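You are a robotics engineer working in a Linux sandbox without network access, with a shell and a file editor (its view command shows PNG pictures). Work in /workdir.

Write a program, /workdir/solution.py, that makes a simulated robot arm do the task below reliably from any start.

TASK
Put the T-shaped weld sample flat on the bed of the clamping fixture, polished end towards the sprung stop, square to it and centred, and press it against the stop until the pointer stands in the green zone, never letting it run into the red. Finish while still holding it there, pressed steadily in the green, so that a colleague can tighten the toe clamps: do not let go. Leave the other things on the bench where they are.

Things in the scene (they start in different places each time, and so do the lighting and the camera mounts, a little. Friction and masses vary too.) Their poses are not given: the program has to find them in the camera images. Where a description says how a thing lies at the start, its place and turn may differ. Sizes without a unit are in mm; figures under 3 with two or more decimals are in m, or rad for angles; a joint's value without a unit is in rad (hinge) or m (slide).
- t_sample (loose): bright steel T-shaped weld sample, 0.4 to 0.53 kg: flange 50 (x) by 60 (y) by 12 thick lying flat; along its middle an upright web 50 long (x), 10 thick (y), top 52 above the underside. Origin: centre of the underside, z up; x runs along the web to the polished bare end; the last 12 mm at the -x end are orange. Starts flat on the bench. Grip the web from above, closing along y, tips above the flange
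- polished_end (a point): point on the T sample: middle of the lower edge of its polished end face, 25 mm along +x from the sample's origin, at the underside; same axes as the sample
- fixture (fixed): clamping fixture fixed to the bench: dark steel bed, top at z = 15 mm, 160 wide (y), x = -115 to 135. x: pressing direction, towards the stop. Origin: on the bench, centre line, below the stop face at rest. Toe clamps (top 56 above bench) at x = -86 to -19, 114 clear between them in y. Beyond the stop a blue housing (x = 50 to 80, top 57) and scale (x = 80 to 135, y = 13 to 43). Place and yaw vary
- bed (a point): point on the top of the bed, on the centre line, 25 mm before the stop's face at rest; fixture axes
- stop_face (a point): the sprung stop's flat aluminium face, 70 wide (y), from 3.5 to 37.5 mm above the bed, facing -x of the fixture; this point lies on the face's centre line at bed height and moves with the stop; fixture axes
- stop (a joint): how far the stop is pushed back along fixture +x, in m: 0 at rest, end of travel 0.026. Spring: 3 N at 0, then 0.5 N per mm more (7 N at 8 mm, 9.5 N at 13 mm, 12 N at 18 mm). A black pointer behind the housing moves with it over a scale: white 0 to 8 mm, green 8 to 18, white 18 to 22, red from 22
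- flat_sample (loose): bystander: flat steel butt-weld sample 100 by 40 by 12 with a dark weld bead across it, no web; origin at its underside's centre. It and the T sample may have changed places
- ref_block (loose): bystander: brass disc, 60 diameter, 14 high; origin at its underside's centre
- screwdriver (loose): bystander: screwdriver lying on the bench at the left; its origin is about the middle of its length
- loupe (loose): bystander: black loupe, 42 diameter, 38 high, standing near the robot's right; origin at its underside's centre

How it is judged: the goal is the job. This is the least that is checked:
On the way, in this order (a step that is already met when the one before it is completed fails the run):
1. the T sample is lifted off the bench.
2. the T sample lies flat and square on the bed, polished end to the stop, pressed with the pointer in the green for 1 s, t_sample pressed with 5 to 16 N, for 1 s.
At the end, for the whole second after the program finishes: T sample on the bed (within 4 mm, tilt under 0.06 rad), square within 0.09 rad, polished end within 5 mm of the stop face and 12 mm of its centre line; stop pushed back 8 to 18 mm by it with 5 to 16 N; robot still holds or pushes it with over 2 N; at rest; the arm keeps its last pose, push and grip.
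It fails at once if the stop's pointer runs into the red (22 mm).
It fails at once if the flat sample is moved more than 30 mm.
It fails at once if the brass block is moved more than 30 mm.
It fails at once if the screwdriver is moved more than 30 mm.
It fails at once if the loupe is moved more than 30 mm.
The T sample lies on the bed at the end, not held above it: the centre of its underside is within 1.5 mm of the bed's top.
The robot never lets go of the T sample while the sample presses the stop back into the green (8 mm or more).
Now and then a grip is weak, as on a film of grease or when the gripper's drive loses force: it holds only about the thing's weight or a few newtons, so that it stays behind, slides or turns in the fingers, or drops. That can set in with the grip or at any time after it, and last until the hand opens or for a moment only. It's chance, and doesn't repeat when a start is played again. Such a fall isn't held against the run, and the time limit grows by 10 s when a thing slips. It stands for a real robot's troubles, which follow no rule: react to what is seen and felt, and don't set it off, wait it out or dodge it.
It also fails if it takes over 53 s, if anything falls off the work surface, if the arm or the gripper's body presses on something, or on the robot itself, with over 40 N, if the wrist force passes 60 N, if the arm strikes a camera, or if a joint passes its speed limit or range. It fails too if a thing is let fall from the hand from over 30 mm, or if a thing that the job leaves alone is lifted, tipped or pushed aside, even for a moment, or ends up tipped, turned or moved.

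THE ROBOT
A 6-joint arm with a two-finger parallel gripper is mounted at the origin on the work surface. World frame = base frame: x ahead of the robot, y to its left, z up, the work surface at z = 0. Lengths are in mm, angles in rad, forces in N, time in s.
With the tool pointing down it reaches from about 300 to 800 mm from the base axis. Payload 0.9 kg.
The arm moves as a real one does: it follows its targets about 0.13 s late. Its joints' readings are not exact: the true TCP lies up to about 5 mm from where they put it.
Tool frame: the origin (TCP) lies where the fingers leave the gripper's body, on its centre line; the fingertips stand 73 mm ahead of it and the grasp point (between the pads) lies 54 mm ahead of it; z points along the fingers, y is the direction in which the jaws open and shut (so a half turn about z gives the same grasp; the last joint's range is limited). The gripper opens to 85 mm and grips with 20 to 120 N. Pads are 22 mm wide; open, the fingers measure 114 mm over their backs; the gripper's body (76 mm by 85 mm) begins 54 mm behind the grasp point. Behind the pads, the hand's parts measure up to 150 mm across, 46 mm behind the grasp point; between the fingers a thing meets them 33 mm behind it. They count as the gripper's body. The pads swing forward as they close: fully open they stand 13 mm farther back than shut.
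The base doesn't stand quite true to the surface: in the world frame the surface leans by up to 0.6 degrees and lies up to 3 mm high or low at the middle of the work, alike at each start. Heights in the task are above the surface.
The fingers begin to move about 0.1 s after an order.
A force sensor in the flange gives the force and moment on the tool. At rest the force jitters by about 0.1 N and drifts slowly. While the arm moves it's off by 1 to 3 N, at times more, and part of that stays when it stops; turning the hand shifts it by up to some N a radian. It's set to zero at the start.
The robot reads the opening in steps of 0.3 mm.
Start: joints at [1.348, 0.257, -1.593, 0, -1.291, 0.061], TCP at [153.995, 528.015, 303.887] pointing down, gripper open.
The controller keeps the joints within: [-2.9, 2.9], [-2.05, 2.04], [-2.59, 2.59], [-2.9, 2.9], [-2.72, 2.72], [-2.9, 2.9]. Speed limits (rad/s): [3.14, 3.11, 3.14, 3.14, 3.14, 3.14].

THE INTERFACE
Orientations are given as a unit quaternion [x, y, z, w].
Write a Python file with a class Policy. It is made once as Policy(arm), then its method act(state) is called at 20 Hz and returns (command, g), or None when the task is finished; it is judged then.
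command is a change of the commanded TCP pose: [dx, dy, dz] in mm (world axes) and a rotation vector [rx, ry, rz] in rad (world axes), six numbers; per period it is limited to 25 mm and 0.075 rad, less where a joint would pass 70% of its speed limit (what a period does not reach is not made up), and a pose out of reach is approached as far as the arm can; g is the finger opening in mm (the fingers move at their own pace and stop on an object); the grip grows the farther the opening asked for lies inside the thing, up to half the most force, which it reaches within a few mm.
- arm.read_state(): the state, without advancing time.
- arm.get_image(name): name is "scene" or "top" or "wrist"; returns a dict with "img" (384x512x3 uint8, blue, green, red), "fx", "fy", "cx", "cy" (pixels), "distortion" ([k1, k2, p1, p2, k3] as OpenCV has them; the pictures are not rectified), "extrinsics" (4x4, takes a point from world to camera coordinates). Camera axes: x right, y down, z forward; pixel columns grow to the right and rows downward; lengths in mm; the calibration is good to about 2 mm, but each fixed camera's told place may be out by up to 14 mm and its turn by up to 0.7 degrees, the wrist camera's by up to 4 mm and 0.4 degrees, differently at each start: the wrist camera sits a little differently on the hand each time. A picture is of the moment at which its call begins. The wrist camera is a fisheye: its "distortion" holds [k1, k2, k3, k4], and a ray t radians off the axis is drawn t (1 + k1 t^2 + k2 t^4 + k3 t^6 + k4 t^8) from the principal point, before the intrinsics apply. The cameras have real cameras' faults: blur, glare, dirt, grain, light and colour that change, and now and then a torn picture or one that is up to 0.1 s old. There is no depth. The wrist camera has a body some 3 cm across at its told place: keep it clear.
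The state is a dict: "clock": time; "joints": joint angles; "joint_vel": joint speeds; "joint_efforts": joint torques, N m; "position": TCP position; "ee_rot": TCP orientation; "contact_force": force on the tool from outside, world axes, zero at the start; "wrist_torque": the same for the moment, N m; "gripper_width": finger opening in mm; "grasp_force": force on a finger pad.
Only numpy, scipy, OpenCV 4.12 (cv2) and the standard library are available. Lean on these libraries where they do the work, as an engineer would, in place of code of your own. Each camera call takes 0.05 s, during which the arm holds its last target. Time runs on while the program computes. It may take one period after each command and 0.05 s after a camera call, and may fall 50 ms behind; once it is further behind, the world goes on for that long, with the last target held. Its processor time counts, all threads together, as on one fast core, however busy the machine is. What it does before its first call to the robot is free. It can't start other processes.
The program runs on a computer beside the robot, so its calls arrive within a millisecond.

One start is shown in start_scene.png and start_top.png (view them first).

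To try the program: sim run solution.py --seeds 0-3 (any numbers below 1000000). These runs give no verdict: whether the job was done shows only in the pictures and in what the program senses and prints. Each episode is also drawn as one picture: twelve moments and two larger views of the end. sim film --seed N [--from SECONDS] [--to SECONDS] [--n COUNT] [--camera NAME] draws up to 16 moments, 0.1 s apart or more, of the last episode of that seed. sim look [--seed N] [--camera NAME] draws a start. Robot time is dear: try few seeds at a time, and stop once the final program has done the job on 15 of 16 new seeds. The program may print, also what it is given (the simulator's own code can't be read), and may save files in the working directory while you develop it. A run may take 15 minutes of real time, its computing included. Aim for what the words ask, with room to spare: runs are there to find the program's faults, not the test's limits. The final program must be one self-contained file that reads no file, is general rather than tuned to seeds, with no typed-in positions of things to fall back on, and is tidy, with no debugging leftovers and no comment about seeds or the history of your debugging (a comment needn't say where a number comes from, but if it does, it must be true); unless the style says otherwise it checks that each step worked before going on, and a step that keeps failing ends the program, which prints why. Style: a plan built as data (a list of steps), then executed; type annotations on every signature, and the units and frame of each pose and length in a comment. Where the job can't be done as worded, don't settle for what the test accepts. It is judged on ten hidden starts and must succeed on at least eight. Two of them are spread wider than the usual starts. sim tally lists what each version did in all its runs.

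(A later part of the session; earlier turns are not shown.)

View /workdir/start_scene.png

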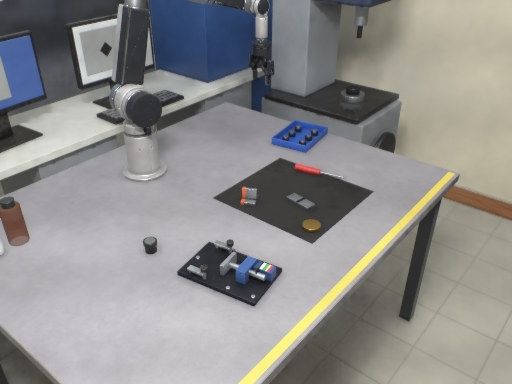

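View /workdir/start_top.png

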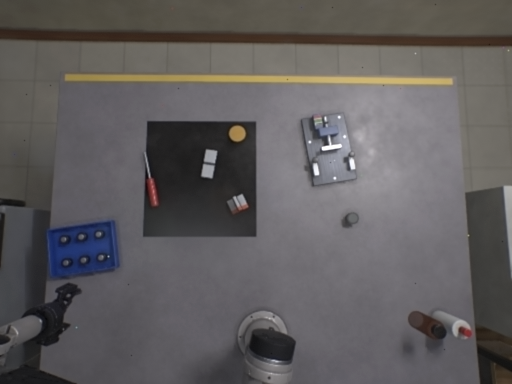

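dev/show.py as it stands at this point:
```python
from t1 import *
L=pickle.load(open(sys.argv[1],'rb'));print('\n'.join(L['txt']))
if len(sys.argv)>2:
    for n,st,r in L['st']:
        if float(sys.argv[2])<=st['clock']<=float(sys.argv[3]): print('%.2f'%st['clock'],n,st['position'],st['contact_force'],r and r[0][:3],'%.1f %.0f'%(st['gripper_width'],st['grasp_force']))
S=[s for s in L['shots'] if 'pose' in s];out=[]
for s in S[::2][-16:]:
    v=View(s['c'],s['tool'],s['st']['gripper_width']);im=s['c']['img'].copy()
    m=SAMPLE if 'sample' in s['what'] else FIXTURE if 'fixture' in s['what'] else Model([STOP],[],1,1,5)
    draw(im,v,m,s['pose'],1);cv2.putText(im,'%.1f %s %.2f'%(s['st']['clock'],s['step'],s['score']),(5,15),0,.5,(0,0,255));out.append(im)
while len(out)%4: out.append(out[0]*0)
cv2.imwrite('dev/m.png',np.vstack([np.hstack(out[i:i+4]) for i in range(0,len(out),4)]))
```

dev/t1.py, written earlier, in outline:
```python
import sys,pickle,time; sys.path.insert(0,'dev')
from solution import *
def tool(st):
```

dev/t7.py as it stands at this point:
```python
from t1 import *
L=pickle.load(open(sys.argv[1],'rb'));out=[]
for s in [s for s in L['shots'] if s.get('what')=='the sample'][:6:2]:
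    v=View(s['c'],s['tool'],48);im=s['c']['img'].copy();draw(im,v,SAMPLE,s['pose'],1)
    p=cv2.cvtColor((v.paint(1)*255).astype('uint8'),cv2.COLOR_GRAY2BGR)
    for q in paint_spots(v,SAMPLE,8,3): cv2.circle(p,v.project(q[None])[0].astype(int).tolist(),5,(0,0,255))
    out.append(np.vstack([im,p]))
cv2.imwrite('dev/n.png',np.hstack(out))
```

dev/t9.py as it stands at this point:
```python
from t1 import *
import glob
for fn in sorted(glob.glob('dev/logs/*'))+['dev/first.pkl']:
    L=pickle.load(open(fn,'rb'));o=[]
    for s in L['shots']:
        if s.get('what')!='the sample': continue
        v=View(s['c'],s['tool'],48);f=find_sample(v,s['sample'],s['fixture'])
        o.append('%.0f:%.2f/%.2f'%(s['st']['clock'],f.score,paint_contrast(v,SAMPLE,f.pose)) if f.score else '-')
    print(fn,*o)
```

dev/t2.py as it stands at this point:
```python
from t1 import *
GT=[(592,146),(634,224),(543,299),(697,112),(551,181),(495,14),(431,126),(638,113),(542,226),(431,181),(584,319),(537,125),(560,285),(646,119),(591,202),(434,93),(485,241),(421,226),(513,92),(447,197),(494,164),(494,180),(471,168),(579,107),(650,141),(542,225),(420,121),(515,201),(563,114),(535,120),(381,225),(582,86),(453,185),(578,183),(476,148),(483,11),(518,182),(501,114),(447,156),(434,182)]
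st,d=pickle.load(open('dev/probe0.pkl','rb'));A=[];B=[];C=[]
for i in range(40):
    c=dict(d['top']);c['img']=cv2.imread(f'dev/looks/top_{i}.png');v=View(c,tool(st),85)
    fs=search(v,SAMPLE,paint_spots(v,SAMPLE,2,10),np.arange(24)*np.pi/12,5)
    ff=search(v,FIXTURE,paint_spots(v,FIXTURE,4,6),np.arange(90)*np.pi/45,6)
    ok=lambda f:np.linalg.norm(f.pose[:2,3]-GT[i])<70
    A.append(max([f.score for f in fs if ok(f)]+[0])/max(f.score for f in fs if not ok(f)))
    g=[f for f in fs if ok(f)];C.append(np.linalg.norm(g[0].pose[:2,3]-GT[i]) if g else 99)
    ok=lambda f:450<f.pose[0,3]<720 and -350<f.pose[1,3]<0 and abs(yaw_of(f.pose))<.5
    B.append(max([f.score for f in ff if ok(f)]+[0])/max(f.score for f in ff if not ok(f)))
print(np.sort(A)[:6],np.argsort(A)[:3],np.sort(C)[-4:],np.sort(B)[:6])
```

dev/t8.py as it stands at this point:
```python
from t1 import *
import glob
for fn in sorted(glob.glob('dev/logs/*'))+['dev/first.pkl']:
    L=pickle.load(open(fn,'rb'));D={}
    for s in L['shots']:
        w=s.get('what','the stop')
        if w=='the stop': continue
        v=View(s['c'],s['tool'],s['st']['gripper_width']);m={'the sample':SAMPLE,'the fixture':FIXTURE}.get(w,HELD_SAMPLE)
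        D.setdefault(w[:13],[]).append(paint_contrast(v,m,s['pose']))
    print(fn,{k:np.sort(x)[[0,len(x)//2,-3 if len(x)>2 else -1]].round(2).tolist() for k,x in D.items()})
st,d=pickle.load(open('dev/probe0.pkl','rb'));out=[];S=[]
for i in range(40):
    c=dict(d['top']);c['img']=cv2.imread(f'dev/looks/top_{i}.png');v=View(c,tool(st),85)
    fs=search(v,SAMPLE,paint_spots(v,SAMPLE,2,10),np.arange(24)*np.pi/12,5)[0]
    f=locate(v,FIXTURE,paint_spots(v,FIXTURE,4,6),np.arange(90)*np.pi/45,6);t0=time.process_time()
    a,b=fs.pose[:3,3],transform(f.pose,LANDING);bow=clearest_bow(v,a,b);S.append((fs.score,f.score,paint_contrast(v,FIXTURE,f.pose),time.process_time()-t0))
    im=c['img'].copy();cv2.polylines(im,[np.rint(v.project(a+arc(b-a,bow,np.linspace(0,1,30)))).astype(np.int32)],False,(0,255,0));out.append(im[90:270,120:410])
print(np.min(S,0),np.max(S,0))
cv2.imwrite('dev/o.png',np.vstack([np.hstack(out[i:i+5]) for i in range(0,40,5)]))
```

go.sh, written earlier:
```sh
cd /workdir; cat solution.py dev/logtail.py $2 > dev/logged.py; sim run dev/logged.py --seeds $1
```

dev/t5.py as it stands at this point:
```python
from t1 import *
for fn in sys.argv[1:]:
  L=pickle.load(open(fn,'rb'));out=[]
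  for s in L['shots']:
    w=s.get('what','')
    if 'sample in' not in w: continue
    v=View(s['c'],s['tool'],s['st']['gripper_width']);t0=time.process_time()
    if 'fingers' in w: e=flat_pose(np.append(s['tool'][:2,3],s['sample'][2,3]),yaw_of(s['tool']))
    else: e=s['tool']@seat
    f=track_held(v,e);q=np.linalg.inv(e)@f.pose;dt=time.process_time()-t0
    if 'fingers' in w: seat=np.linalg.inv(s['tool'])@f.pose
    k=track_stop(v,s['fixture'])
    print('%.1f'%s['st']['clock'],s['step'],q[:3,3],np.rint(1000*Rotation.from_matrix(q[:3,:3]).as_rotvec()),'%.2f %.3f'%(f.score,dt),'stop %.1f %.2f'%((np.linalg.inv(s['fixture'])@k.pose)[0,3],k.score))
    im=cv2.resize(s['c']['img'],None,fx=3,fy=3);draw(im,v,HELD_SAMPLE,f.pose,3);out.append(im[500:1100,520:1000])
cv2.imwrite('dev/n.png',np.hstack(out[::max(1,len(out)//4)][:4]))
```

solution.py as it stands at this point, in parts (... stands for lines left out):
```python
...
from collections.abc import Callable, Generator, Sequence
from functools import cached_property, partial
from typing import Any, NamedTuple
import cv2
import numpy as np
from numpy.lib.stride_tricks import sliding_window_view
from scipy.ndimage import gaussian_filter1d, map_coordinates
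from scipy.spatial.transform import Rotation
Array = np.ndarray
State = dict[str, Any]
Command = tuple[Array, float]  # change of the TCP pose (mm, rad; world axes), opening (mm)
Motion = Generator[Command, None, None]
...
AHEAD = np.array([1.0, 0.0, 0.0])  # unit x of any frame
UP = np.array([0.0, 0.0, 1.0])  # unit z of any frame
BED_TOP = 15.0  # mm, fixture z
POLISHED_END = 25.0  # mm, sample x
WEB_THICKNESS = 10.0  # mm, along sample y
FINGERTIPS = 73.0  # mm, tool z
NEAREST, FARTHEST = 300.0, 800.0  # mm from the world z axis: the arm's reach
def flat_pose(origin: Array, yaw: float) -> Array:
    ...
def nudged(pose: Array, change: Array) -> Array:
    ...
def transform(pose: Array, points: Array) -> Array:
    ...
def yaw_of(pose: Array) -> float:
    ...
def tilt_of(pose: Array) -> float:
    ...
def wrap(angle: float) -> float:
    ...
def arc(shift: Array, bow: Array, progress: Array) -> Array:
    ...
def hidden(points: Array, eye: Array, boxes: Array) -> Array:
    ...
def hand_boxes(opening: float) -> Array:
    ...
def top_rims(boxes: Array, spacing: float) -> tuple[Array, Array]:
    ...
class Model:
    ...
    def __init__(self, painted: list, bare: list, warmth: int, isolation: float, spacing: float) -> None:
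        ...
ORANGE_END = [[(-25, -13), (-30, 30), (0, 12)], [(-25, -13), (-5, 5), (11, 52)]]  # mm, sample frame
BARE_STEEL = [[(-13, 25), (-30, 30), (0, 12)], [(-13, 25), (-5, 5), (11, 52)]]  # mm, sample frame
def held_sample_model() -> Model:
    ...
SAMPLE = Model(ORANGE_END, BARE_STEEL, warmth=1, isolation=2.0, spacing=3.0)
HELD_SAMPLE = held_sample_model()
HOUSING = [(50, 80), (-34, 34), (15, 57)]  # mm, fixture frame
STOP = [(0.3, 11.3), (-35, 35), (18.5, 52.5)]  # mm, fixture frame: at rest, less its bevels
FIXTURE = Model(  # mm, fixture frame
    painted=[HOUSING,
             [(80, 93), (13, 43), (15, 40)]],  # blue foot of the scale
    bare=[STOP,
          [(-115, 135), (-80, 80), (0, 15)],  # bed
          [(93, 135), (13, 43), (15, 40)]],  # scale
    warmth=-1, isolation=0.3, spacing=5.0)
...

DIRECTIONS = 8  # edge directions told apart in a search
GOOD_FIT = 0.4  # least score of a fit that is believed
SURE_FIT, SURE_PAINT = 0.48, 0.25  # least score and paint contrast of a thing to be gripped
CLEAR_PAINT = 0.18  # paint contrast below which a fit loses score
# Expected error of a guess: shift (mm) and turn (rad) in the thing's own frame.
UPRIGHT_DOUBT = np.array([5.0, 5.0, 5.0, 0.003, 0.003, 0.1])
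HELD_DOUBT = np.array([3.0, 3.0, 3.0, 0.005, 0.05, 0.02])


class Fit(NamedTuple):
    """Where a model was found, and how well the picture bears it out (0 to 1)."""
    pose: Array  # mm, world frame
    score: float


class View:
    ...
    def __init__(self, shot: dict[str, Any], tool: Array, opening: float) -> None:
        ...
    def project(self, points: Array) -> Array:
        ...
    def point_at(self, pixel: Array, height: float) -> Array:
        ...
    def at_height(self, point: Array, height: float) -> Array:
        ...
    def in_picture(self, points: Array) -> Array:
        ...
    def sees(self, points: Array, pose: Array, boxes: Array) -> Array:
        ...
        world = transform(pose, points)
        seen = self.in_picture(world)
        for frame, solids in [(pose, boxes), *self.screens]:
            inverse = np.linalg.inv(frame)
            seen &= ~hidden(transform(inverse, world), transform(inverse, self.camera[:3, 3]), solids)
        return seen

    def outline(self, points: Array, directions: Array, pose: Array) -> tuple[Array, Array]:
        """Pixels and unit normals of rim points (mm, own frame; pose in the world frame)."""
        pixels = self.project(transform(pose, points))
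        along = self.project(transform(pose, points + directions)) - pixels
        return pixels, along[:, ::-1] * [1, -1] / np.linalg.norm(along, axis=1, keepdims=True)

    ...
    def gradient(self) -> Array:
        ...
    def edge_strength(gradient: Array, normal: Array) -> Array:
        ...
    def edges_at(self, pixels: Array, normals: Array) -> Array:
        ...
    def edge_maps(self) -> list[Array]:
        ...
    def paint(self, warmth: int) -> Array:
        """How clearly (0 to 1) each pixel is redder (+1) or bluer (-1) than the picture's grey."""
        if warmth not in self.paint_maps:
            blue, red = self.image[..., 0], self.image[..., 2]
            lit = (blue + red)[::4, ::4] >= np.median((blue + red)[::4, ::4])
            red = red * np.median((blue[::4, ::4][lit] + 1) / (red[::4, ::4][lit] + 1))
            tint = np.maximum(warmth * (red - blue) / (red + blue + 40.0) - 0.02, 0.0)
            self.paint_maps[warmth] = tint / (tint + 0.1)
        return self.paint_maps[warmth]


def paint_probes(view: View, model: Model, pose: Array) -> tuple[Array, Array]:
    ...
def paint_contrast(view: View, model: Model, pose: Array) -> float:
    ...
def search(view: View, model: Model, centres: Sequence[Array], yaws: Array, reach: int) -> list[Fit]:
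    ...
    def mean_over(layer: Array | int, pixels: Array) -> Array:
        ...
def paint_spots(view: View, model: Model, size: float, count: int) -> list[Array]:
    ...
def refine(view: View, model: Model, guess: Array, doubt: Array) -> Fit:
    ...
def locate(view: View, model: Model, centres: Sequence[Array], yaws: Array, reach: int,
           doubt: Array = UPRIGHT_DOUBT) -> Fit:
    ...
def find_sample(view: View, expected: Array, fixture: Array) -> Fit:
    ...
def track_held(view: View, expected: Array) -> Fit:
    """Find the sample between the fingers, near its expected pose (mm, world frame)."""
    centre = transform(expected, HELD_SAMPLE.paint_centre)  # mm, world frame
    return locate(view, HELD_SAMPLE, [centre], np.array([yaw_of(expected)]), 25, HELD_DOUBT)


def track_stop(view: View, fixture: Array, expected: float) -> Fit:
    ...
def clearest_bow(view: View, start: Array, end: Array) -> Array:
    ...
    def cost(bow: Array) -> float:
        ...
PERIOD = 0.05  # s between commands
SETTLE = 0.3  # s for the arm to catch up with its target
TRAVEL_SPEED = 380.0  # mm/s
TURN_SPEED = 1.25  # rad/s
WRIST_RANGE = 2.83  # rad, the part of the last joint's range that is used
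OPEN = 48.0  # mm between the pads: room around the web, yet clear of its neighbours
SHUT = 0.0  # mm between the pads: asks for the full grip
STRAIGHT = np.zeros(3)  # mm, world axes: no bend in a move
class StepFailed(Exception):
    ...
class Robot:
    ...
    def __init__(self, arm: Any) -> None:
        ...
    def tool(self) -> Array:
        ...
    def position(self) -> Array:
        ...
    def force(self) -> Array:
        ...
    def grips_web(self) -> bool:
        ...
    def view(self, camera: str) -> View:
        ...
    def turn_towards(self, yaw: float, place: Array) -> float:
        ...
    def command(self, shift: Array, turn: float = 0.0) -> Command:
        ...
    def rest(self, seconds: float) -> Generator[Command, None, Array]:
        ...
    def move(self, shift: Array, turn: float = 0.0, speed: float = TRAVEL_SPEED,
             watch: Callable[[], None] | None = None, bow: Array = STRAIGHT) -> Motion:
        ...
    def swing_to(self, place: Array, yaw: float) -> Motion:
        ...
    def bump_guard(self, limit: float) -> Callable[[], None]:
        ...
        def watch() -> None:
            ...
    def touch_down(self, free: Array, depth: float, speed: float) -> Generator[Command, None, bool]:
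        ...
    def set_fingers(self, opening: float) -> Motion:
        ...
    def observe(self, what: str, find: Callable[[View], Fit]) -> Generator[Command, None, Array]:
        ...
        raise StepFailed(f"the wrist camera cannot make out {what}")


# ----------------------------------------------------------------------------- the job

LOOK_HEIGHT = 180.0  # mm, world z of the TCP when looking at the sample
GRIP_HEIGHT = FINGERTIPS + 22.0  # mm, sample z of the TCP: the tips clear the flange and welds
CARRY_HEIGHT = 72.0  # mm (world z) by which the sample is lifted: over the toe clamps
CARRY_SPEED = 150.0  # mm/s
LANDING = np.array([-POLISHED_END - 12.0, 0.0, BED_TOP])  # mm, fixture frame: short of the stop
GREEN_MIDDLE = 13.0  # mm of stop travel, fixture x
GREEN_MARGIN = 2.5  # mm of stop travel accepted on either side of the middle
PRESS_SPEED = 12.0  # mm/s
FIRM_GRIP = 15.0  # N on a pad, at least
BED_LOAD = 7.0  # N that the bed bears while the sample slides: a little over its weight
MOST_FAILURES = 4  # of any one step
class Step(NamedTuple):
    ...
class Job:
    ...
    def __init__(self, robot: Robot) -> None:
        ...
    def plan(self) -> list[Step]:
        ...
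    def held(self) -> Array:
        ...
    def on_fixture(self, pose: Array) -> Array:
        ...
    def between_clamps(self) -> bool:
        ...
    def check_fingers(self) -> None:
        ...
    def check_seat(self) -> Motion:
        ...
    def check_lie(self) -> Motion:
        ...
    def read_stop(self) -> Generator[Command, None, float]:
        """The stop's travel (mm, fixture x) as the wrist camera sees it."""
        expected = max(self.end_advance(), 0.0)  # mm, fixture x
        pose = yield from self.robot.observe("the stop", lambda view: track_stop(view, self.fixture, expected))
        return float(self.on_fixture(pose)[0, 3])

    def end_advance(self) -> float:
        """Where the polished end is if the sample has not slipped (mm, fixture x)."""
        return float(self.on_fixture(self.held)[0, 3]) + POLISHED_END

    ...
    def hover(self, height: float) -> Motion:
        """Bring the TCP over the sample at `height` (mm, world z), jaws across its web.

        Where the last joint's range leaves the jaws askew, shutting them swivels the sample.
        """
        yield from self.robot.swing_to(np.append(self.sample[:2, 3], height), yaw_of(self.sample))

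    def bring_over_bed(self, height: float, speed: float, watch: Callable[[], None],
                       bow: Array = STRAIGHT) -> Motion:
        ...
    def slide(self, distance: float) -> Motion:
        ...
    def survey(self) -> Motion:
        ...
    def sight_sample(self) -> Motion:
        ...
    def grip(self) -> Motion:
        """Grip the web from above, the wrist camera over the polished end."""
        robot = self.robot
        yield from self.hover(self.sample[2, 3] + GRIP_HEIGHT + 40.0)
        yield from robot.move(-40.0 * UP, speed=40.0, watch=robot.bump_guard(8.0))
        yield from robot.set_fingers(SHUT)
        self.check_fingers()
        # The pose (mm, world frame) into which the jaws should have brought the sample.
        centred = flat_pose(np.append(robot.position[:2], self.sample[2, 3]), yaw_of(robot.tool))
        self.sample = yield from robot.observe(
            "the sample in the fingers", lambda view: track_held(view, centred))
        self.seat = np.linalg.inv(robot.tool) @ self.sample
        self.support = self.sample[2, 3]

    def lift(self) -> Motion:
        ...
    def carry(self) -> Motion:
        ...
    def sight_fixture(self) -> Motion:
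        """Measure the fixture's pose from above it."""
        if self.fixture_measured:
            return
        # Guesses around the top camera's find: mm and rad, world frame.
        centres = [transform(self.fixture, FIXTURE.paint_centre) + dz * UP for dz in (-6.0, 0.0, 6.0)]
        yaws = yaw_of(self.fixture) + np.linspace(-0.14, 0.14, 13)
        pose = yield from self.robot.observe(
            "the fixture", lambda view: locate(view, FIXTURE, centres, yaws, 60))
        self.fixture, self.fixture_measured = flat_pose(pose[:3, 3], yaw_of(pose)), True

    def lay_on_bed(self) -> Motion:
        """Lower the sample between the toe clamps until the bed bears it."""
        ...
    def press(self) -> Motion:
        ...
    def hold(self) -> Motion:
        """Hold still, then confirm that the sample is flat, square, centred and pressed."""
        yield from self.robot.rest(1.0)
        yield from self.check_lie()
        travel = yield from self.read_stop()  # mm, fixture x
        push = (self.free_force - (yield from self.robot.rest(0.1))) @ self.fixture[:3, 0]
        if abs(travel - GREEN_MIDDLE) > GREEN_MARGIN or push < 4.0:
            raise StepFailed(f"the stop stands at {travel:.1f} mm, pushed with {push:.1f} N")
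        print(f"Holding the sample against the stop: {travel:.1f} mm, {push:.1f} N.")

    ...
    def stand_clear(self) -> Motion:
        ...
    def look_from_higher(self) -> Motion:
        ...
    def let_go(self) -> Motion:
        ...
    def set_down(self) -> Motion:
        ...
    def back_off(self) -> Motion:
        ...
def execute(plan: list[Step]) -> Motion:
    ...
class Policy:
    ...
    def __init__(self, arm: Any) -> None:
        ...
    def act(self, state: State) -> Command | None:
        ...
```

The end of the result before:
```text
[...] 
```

```bash
cd /workdir; python3 - <<'E'
s=open('solution.py').read()
def rep(a,b):
    global s
    assert s.count(a)==1,(s.count(a),a); s=s.replace(a,b)
rep("CARRY_HEIGHT = ","GRIP_OFFSET = -4.0 * AHEAD  # mm, sample frame: off centre, so that the hand leaves the orange in view\nCARRY_HEIGHT = ")
rep('''        yield from self.robot.swing_to(np.append(self.sample[:2, 3], height), yaw_of(self.sample))''','''        place = np.append(transform(self.sample, GRIP_OFFSET)[:2], height)  # mm, world frame
        yield from self.robot.swing_to(place, yaw_of(self.sample))''')
rep('''        centred = flat_pose(np.append(robot.position[:2], self.sample[2, 3]), yaw_of(robot.tool))
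''','''        centred = (flat_pose(np.append(robot.position[:2], self.sample[2, 3]), yaw_of(robot.tool))
                   @ flat_pose(-GRIP_OFFSET, 0.0))
''')
open('solution.py','w').write(s)
E
bash dev/go.sh 1006; f=$(ls -t dev/logs/*|head -1); python3 dev/show.py $f | cut -c1-130; sed -i "s/yaw_of(s\['tool'\]))$/yaw_of(s['tool']))@flat_pose(-GRIP_OFFSET,0)/" dev/t5.py; sed -i "s/track_stop(v,s\['fixture'\])/track_stop(v,s['fixture'],6)/" dev/t5.py; python3 dev/t5.py $f >/dev/null
```

View /workdir/dev/n.png

```text
seed 1006: ran (25.52 s, 1.02 s of it while the program computed)
  peaks (forces smoothed over 0.04 s; joint_speed as a share of its limit): {'wrist_N': 15.1, 'joint_speed': 0.26}
  printed:
    dev/logs/50223.pkl
    Holding the sample against the stop: 12.2 mm, 10.5 N.
    end [-14.16  -0.04  14.64] [ -2. -21.  -5.] Fz 9.3
seed 1006 drawn, picture: /workdir/pics/film_24_1006.png
1 run
4.17 sight sample: the sample [0.76, 0.77] [ 9.81  3.52 -6.66] mrad [  0.  -2. 201.] F [0.83 6.7  0.02] w 48.0 g 0
7.57 grip: the sample in the fingers [0.74, 0.74] [-1.03  1.77 -2.4 ] mrad [ -2. -19.  -6.] F [-0.46  5.11 10.24] w 9.2 g 63
8.62 lift: the sample in its seat [0.74, 0.74] [ 0.19 -0.59 -0.45] mrad [-0.  1. -1.] F [ 0.15  6.09 -4.44] w 9.2 g 61
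9.97 lift: the sample in its seat [0.73, 0.73] [-0.21 -0.22 -0.64] mrad [-1. -4. -2.] F [ 1.16  5.98 -4.99] w 9.2 g 61
14.22 sight fixture: the fixture [0.64, 0.65] [-0.57  2.84 -6.83] mrad [-1. -0. -6.] F [-1.77  4.18 -4.35] w 9.2 g 61
14.97 lay on bed: the sample in its seat [0.71, 0.71] [-0.75 -0.54 -1.54] mrad [ 2. -9. -6.] F [-2.08  3.37 -4.02] w 9.2 g 61
16.93 lay on bed: the sample in its seat [0.74, 0.73] [-0.69 -0.29 -1.5 ] mrad [ -3. -11.  -0.] F [-2.13  3.65 -4.35] w 9.2 g 61
18.73 lay on bed: the sample in its seat [0.71, 0.71] [-0.87 -0.33 -1.9 ] mrad [ -2. -10.  -4.] F [ 0.05  1.54 11.04] w 9.2 g 62
18.93 press: the stop [0.78, 0.78] [-0.3 -0.   0. ] mrad [0. 0. 0.] F [ 0.01  1.65 11.09] w 9.2 g 62
21.48 press: the sample in its seat [0.62, 0.62] [-0.13 -0.24 -0.72] mrad [  5. -10. -16.] F [-9.58  0.87  9.19] w 9.2 g 62
21.68 press: the stop [0.68, 0.68] [ 8.87 -0.    0.  ] mrad [0. 0. 0.] F [-9.33  0.82  9.21] w 9.2 g 62
22.52 press: the sample in its seat [0.63, 0.63] [-0.13 -0.18 -0.62] mrad [  6.  -8. -16.] F [-10.6    1.09   9.01] w 9.2 g 62
22.73 press: the stop [0.68, 0.68] [12.2 -0.   0. ] mrad [0. 0. 0.] F [-10.46   0.94   9.06] w 9.2 g 62
23.93 hold: the sample in its seat [0.69, 0.62] [-0.58 -0.26 -1.27] mrad [-0. -9. -5.] F [-10.49   1.05   9.26] w 9.2 g 62
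24.12 hold: the stop [0.68, 0.69] [12.2  0.   0. ] mrad [0. 0. 0.] F [-10.4    0.84   9.19] w 9.2 g 62
```

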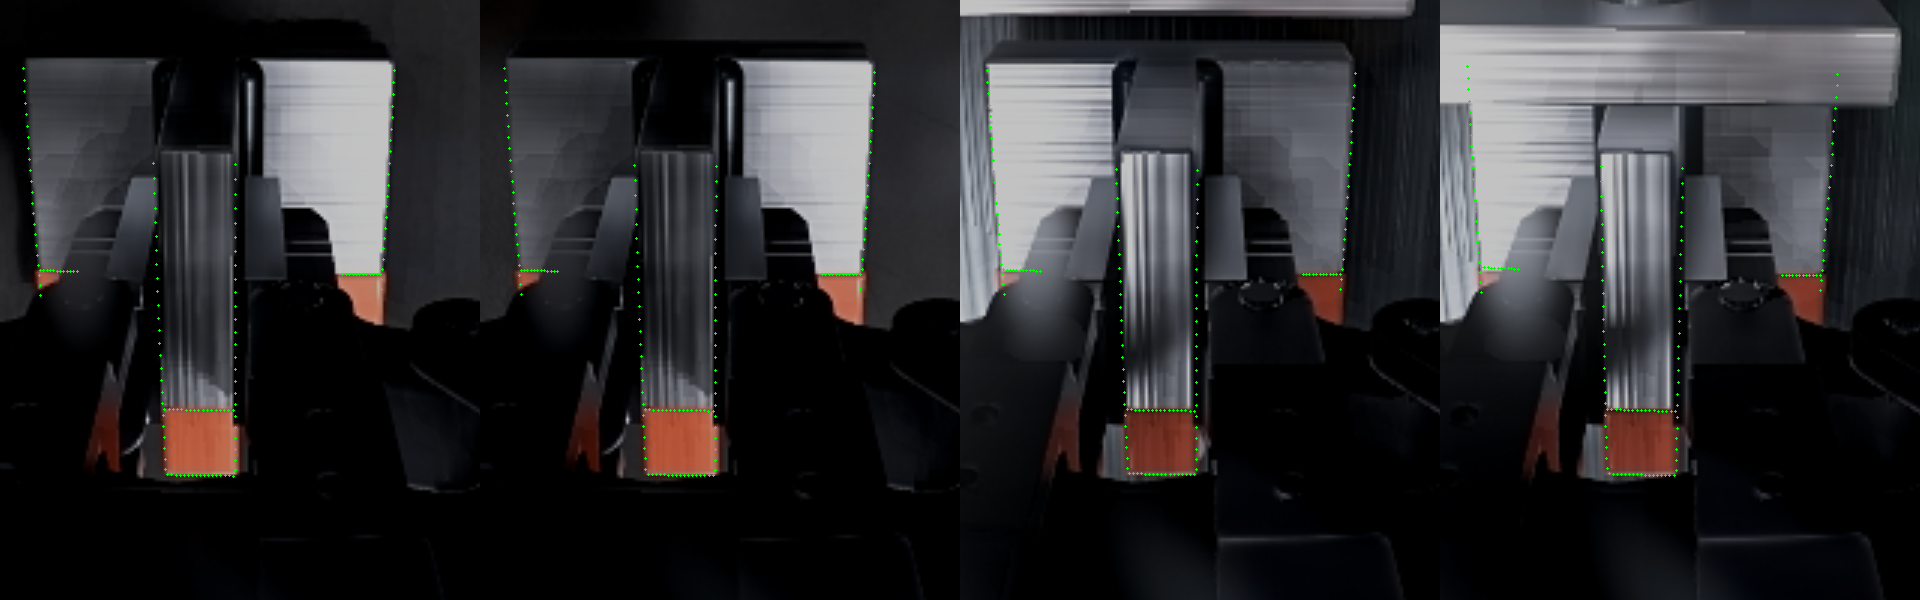

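```bash
cd /workdir; sim run solution.py --seeds 2000-2007
```

```text
seed 2000: ran (28.33 s, 2.78 s of it while the program computed)
  peaks (forces smoothed over 0.04 s; joint_speed as a share of its limit): {'wrist_N': 14.73, 'joint_speed': 0.24}
  printed:
    Holding the sample against the stop: 12.3 mm, 11.2 N.
seed 2001: ran (28.77 s, 0.87 s of it while the program computed)
  peaks (forces smoothed over 0.04 s; joint_speed as a share of its limit): {'wrist_N': 13.41, 'joint_speed': 0.52}
  printed:
    Holding the sample against the stop: 12.4 mm, 11.0 N.
seed 2002: ran (25.09 s, 1.14 s of it while the program computed)
  peaks (forces smoothed over 0.04 s; joint_speed as a share of its limit): {'wrist_N': 17.61, 'joint_speed': 0.22}
  printed:
    Holding the sample against the stop: 12.1 mm, 10.8 N.
seed 2003: ran (41.18 s, 19.73 s of it while the program computed)
  peaks (forces smoothed over 0.04 s; joint_speed as a share of its limit): {'wrist_N': 1.32, 'joint_speed': 0.24}
  printed:
    Step 'sight sample' failed: the wrist camera cannot make out the sample.
    Step 'sight sample' failed: the wrist camera cannot make out the sample.
    Step 'sight sample' failed: the wrist camera cannot make out the sample.
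    Step 'sight sample' failed: the wrist camera cannot make out the sample.
    Giving up: 'sight sample' has failed 4 times.
seed 2004: ran (25.54 s, 0.99 s of it while the program computed)
  peaks (forces smoothed over 0.04 s; joint_speed as a share of its limit): {'wrist_N': 13.58, 'joint_speed': 0.48}
  printed:
    Holding the sample against the stop: 12.6 mm, 11.4 N.
seed 2005: ran (24.71 s, 0.86 s of it while the program computed)
  peaks (forces smoothed over 0.04 s; joint_speed as a share of its limit): {'wrist_N': 13.5, 'joint_speed': 0.22}
  printed:
    Holding the sample against the stop: 12.6 mm, 10.7 N.
seed 2006: ran (25.55 s, 1.15 s of it while the program computed)
  peaks (forces smoothed over 0.04 s; joint_speed as a share of its limit): {'wrist_N': 14.75, 'joint_speed': 0.27}
  printed:
    Holding the sample against the stop: 12.1 mm, 11.1 N.
seed 2007: ran (24.22 s, 1.07 s of it while the program computed)
  peaks (forces smoothed over 0.04 s; joint_speed as a share of its limit): {'wrist_N': 13.29, 'joint_speed': 0.58}
  printed:
    Holding the sample against the stop: 12.2 mm, 11.3 N.
seed 2000 drawn, picture: /workdir/pics/film_32_2000.png
seed 2001 drawn, picture: /workdir/pics/film_32_2001.png
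seed 2002 drawn, picture: /workdir/pics/film_32_2002.png
seed 2003 drawn, picture: /workdir/pics/film_32_2003.png
seed 2004 drawn, picture: /workdir/pics/film_32_2004.png
seed 2005 drawn, picture: /workdir/pics/film_32_2005.png
seed 2006 drawn, picture: /workdir/pics/film_32_2006.png
seed 2007 drawn, picture: /workdir/pics/film_32_2007.png
8 run
```

```bash
cd /workdir; cat > dev/short.py <<'E'

_act3=Policy.act
def act3(self,st):
    r=_act3(self,st)
    if CUR['n'] not in('survey','sight sample'): pickle.dump(LOG,open(CUR['f'],'wb')); return None
    return r
Policy.act=act3
E
bash dev/go.sh 2000,2003 dev/short.py; cat > dev/t7.py <<'E'
from t1 import *
out=[]
for fn in sys.argv[1:]:
  L=pickle.load(open(fn,'rb'));S=[s for s in L['shots'] if s.get('what')=='the sample'];print([s['score'] for s in S])
  for s in (S[0],S[-1]):
    v=View(s['c'],s['tool'],48);im=s['c']['img'].copy()
    f=locate(v,SAMPLE,[transform(s['sample'],SAMPLE.paint_centre)],np.radians(range(0,360,6)),45);print(f.score,paint_contrast(v,SAMPLE,f.pose),f.pose[:3,3],s['sample'][:3,3])
    p=cv2.cvtColor((v.paint(1)*255).astype('uint8'),cv2.COLOR_GRAY2BGR);draw(p,v,SAMPLE,f.pose,1)
    out.append(np.vstack([im,p]))
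cv2.imwrite('dev/n.png',np.hstack(out))
E
python3 dev/t7.py $(ls -t dev/logs/*|head -2)
```

View /workdir/dev/n.png

```text
seed 2000: ran (7.87 s, 2.27 s of it while the program computed)
  peaks (forces smoothed over 0.04 s; joint_speed as a share of its limit): {'wrist_N': 1.47, 'joint_speed': 0.23}
  printed:
    dev/logs/86238.pkl
       obs fail the sample [0.0, 0.0, 0.0]
seed 2003: ran (9.71 s, 4.76 s of it while the program computed)
  peaks (forces smoothed over 0.04 s; joint_speed as a share of its limit): {'wrist_N': 1.22, 'joint_speed': 0.23}
  printed:
    dev/logs/72983.pkl
       obs fail the sample [0.0, 0.0, 0.0]
       obs fail the sample [0.0, 0.0, 0.0]
    Step 'sight sample' failed: the wrist camera cannot make out the sample.
seed 2000 drawn, picture: /workdir/pics/film_34_2000.png
seed 2003 drawn, picture: /workdir/pics/film_34_2003.png
2 run
[0.0, 0.0, 0.0, 0.0, 0.0, 0.0]
0.35478103728196003 0.07964587211608887 [399.74 212.07  -6.76] [395.01 220.81   0.  ]
0.2663688662879079 0.06064271926879883 [399.79 213.07  -3.3 ] [395.01 220.81   0.  ]
[0.0, 0.0, 0.0, 0.781435061507386, 0.7844419359764485]
0.0 -0.02354014292359352 [477.   197.77   0.04] [474.51 158.1    0.  ]
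0.7844419359764441 0.5891952514648438 [472.02 149.35  -3.17] [474.51 158.1    0.  ]
```

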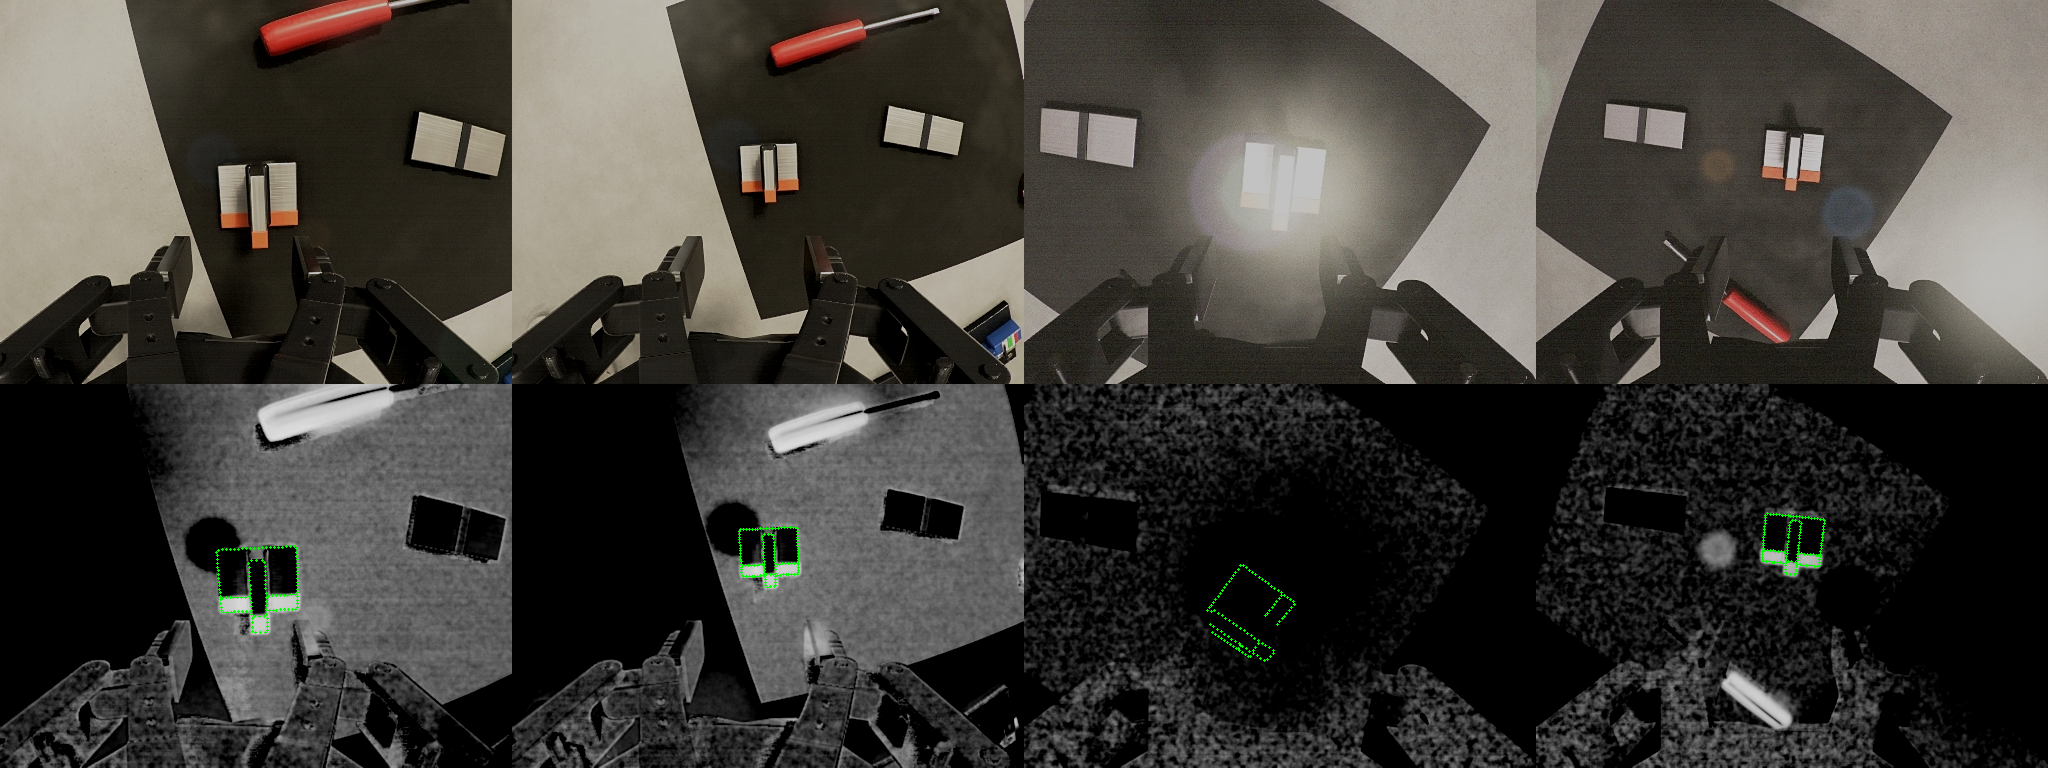

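```bash
cd /workdir; python3 - <<'E'
s=open('solution.py').read()
def rep(a,b):
    global s
    assert s.count(a)==1,(s.count(a),a); s=s.replace(a,b)
a=s.index("            lit = (blue + red)"); b=s.index("            self.paint_maps[warmth] = ")
s=s[:a]+'''            brightness = blue + red
            tint = warmth * (red - blue) / (brightness + 50.0)
            # The colour cast differs between dark, middling and light greys.
            greys = np.column_stack([brightness[::4, ::4].ravel(), tint[::4, ::4].ravel()])
            thirds = np.array_split(greys[greys[:, 0].argsort()], 3)
            cast = np.interp(brightness, *np.transpose([np.median(third, axis=0) for third in thirds]))
            tint = np.maximum(tint - cast.astype(np.float32) - 0.02, 0.0)
'''+s[b:]
rep('''    def outline(self''','''    def dazzled_at(self, points: Array) -> bool:
        """Whether glare has burnt the picture white at these points (mm, world frame)."""
        whiteness = self.image.min(axis=2)
        there = map_coordinates(whiteness, self.project(points).T[::-1], order=0)
        return bool(np.median(there) > 0.8 * np.percentile(whiteness, 99.5))

    def outline(self''')
rep('''    return locate(view, HELD_SAMPLE, [centre], np.array([yaw_of(expected)]), 25, HELD_DOUBT)
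''','''    fit = locate(view, HELD_SAMPLE, [centre], np.array([yaw_of(expected)]), 25, HELD_DOUBT)
    if fit.score < SURE_FIT and view.dazzled_at(transform(expected, HELD_SAMPLE.on_paint)):
        # Glare hides the orange marks. The long sides still show how the sample lies across
        # the fingers; a slip along them is left to the checks of opening, force and stop.
        return Fit(refine(view, HELD_SAMPLE, expected, SIDEWAYS_DOUBT).pose, GOOD_FIT)
    return fit
''')
rep("0.05, 0.02])\n","0.05, 0.02])\nSIDEWAYS_DOUBT = np.array([0.01, 3.0, 0.01, 0.0001, 0.0001, 0.002])\n")
rep('''as the wrist camera sees it."""''','''as seen, or else as the hand's place implies."""''')
rep('''        pose = yield from self.robot.observe("the stop", lambda view: track_stop(view, self.fixture, expected))
''','''        try:
            pose = yield from self.robot.observe(
                "the stop", lambda view: track_stop(view, self.fixture, expected))
        except StepFailed as failure:
            print(f"Going by the hand's place, as {failure}.")
            return expected
''')
rep("push < 4.0","push < 5.5")
open('solution.py','w').write(s)
E
export OMP_NUM_THREADS=1
cat > dev/t11.py <<'E'
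from t1 import *
import glob
out=[]
for fn in sorted(glob.glob('dev/logs/*')):
    L=pickle.load(open(fn,'rb'));S=[s for s in L['shots'] if s.get('what')=='the sample in its seat' and s['score']>.5]
    if not S: continue
    row=[]
    for k in (0,.15,.3,.6,1.):
      E=[]
      for s in S[::3]:
        v=View(s['c'],s['tool'],9);im=s['c']['img'].astype(np.float32);m=np.zeros(im.shape[:2],np.float32)
        for x0,y,z in((-13,30,12),(-25,5,52)):
            cv2.fillPoly(m,[np.rint(16*v.project(transform(s['pose'],np.array([(x0,-y,z),(25,-y,z),(25,y,z),(x0,y,z)],float)))).astype(np.int32)],1,shift=4)
        add=k*(m*1.0+cv2.GaussianBlur(m,(0,0),55)*1.2)*.66
        im=np.minimum(255*((im/255)**2.2+add[...,None])**(1/2.2),212 if k else 255)+np.random.randn(*im.shape)*2*(k>0)
        c=dict(s['c'],img=im.clip(0,255).astype('uint8'));v=View(c,s['tool'],9);f=track_held(v,s['pose']);q=np.linalg.inv(s['pose'])@f.pose
        E.append((f.score,np.linalg.norm(q[:3,3]),tilt_of(q)))
      E=np.array(E);row.append('%.2f/%.1f/%.3f'%(E[:,0].min(),E[:,1].max(),E[:,2].max()))
    print(fn,*row)
E
python3 dev/t9.py > dev/a.txt & python3 dev/t2.py > dev/b.txt & python3 dev/t8.py > dev/c.txt & python3 dev/t11.py; wait; cat dev/[abc].txt
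```

```text
dev/logs/1872.pkl 0.67/0.5/0.011 0.67/1.4/0.013 0.43/1.7/0.017 0.40/2.0/0.012 0.40/0.1/0.000
dev/logs/4367.pkl 0.71/0.1/0.004 0.69/1.5/0.014 0.67/1.5/0.015 0.40/1.9/0.024 0.40/0.1/0.000
dev/logs/50223.pkl 0.63/0.3/0.001 0.68/1.2/0.014 0.68/2.1/0.022 0.64/2.6/0.026 0.40/0.2/0.000
dev/logs/63554.pkl 0.71/0.0/0.003 0.73/0.8/0.011 0.68/1.3/0.015 0.62/2.0/0.020 0.40/0.1/0.000
dev/logs/72719.pkl 0.72/0.1/0.003 0.69/1.2/0.015 0.68/1.4/0.018 0.65/1.8/0.024 0.40/0.1/0.000
dev/logs/73390.pkl 0.65/2.6/0.068 0.69/0.8/0.022 0.69/1.2/0.019 0.40/2.2/0.023 0.40/0.0/0.000
dev/logs/73646.pkl 0.66/0.0/0.001 0.67/0.6/0.012 0.65/1.2/0.019 0.40/0.1/0.000 0.40/0.2/0.000
dev/logs/75132.pkl 0.76/0.1/0.002 0.67/0.9/0.014 0.67/1.3/0.032 0.62/1.6/0.026 0.40/0.1/0.000
dev/logs/79046.pkl 0.62/0.1/0.002 0.64/1.0/0.018 0.63/1.5/0.017 0.62/1.8/0.018 0.40/0.1/0.000
dev/logs/94949.pkl 0.66/0.0/0.001 0.65/1.1/0.014 0.64/1.5/0.016 0.55/2.0/0.024 0.40/0.1/0.000
dev/logs/1872.pkl 3:0.80/0.67 4:0.80/0.68
dev/logs/4367.pkl 3:0.84/0.72 3:0.83/0.68 13:0.79/0.74 13:0.80/0.73
dev/logs/50223.pkl 4:0.76/0.74 4:0.77/0.73
dev/logs/63554.pkl 3:0.81/0.76 3:0.81/0.76 11:0.82/0.73 11:0.82/0.73 19:0.83/0.75 19:0.83/0.75
dev/logs/72719.pkl 3:0.83/0.77 3:0.83/0.77
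dev/logs/72983.pkl 3:0.80/0.66 4:0.80/0.67 4:0.79/0.67 6:0.78/0.67 7:0.79/0.70 8:0.79/0.66
dev/logs/73390.pkl 3:0.80/0.73 4:0.80/0.73
dev/logs/73646.pkl 3:0.63/0.41 4:0.62/0.41
dev/logs/75132.pkl 3:0.83/0.75 3:0.84/0.75 13:0.67/0.73 13:0.67/0.73 - - - - - - - - - - - - 32:0.68/0.80 33:0.69/0.80 37:0.78/0.75 37:0.78/0.75
dev/logs/79046.pkl 3:0.85/0.76 3:0.83/0.77 24:0.81/0.79 25:0.80/0.79
dev/logs/86238.pkl - - - 6:0.78/0.70 6:0.78/0.68
dev/logs/94949.pkl 3:0.81/0.75 4:0.80/0.75
dev/first.pkl 3:0.79/0.60 4:0.79/0.62 19:0.83/0.77 20:0.83/0.77 28:0.81/0.76 29:0.82/0.76 36:0.81/0.78 37:0.82/0.78 45:0.82/0.76 45:0.82/0.76
[1.37 1.55 1.57 1.67 1.73 1.74] [ 0 12  5] [ 8.02  8.13 10.27 11.33] [1.06 1.18 1.24 1.32 1.42 1.44]
dev/logs/1872.pkl {'the sample': [0.67, 0.68, 0.68], 'the sample in': [0.74, 0.78, 0.82], 'the fixture': [0.54, 0.54, 0.54]}
dev/logs/4367.pkl {'the sample': [0.68, 0.73, 0.72], 'the sample in': [0.37, 0.78, 0.82], 'the fixture': [0.7, 0.72, 0.72]}
dev/logs/50223.pkl {'the sample': [0.73, 0.74, 0.74], 'the sample in': [0.78, 0.78, 0.79], 'the fixture': [0.73, 0.73, 0.73]}
dev/logs/63554.pkl {'the sample': [0.73, 0.75, 0.75], 'the sample in': [0.73, 0.77, 0.78], 'the fixture': [0.67, 0.67, 0.67]}
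dev/logs/72719.pkl {'the sample': [0.77, 0.77, 0.77], 'the sample in': [0.79, 0.8, 0.82], 'the fixture': [0.72, 0.73, 0.73]}
dev/logs/72983.pkl {'the sample': [0.26, 0.32, 0.32]}
dev/logs/73390.pkl {'the sample': [0.73, 0.73, 0.73], 'the sample in': [0.48, 0.58, 0.6], 'the fixture': [0.73, 0.73, 0.73]}
dev/logs/73646.pkl {'the sample': [0.41, 0.41, 0.41], 'the sample in': [0.67, 0.7, 0.75], 'the fixture': [0.57, 0.57, 0.57]}
dev/logs/75132.pkl {'the sample': [-0.0, 0.28, 0.75], 'the sample in': [0.64, 0.71, 0.81], 'the fixture': [0.69, 0.69, 0.69]}
dev/logs/79046.pkl {'the sample': [0.76, 0.79, 0.77], 'the sample in': [0.51, 0.83, 0.84], 'the fixture': [0.68, 0.68, 0.68]}
dev/logs/86238.pkl {'the sample': [-0.0, -0.0, -0.0]}
dev/logs/94949.pkl {'the sample': [0.75, 0.75, 0.75], 'the sample in': [0.72, 0.81, 0.82], 'the fixture': [0.73, 0.73, 0.73]}
dev/first.pkl {'the sample': [0.6, 0.76, 0.77], 'the sample in': [0.29, 0.5, 0.78], 'the fixture': [0.67, 0.67, 0.67]}
[0.2  0.46 0.35 0.02] [0.4  0.7  0.64 0.02]
```

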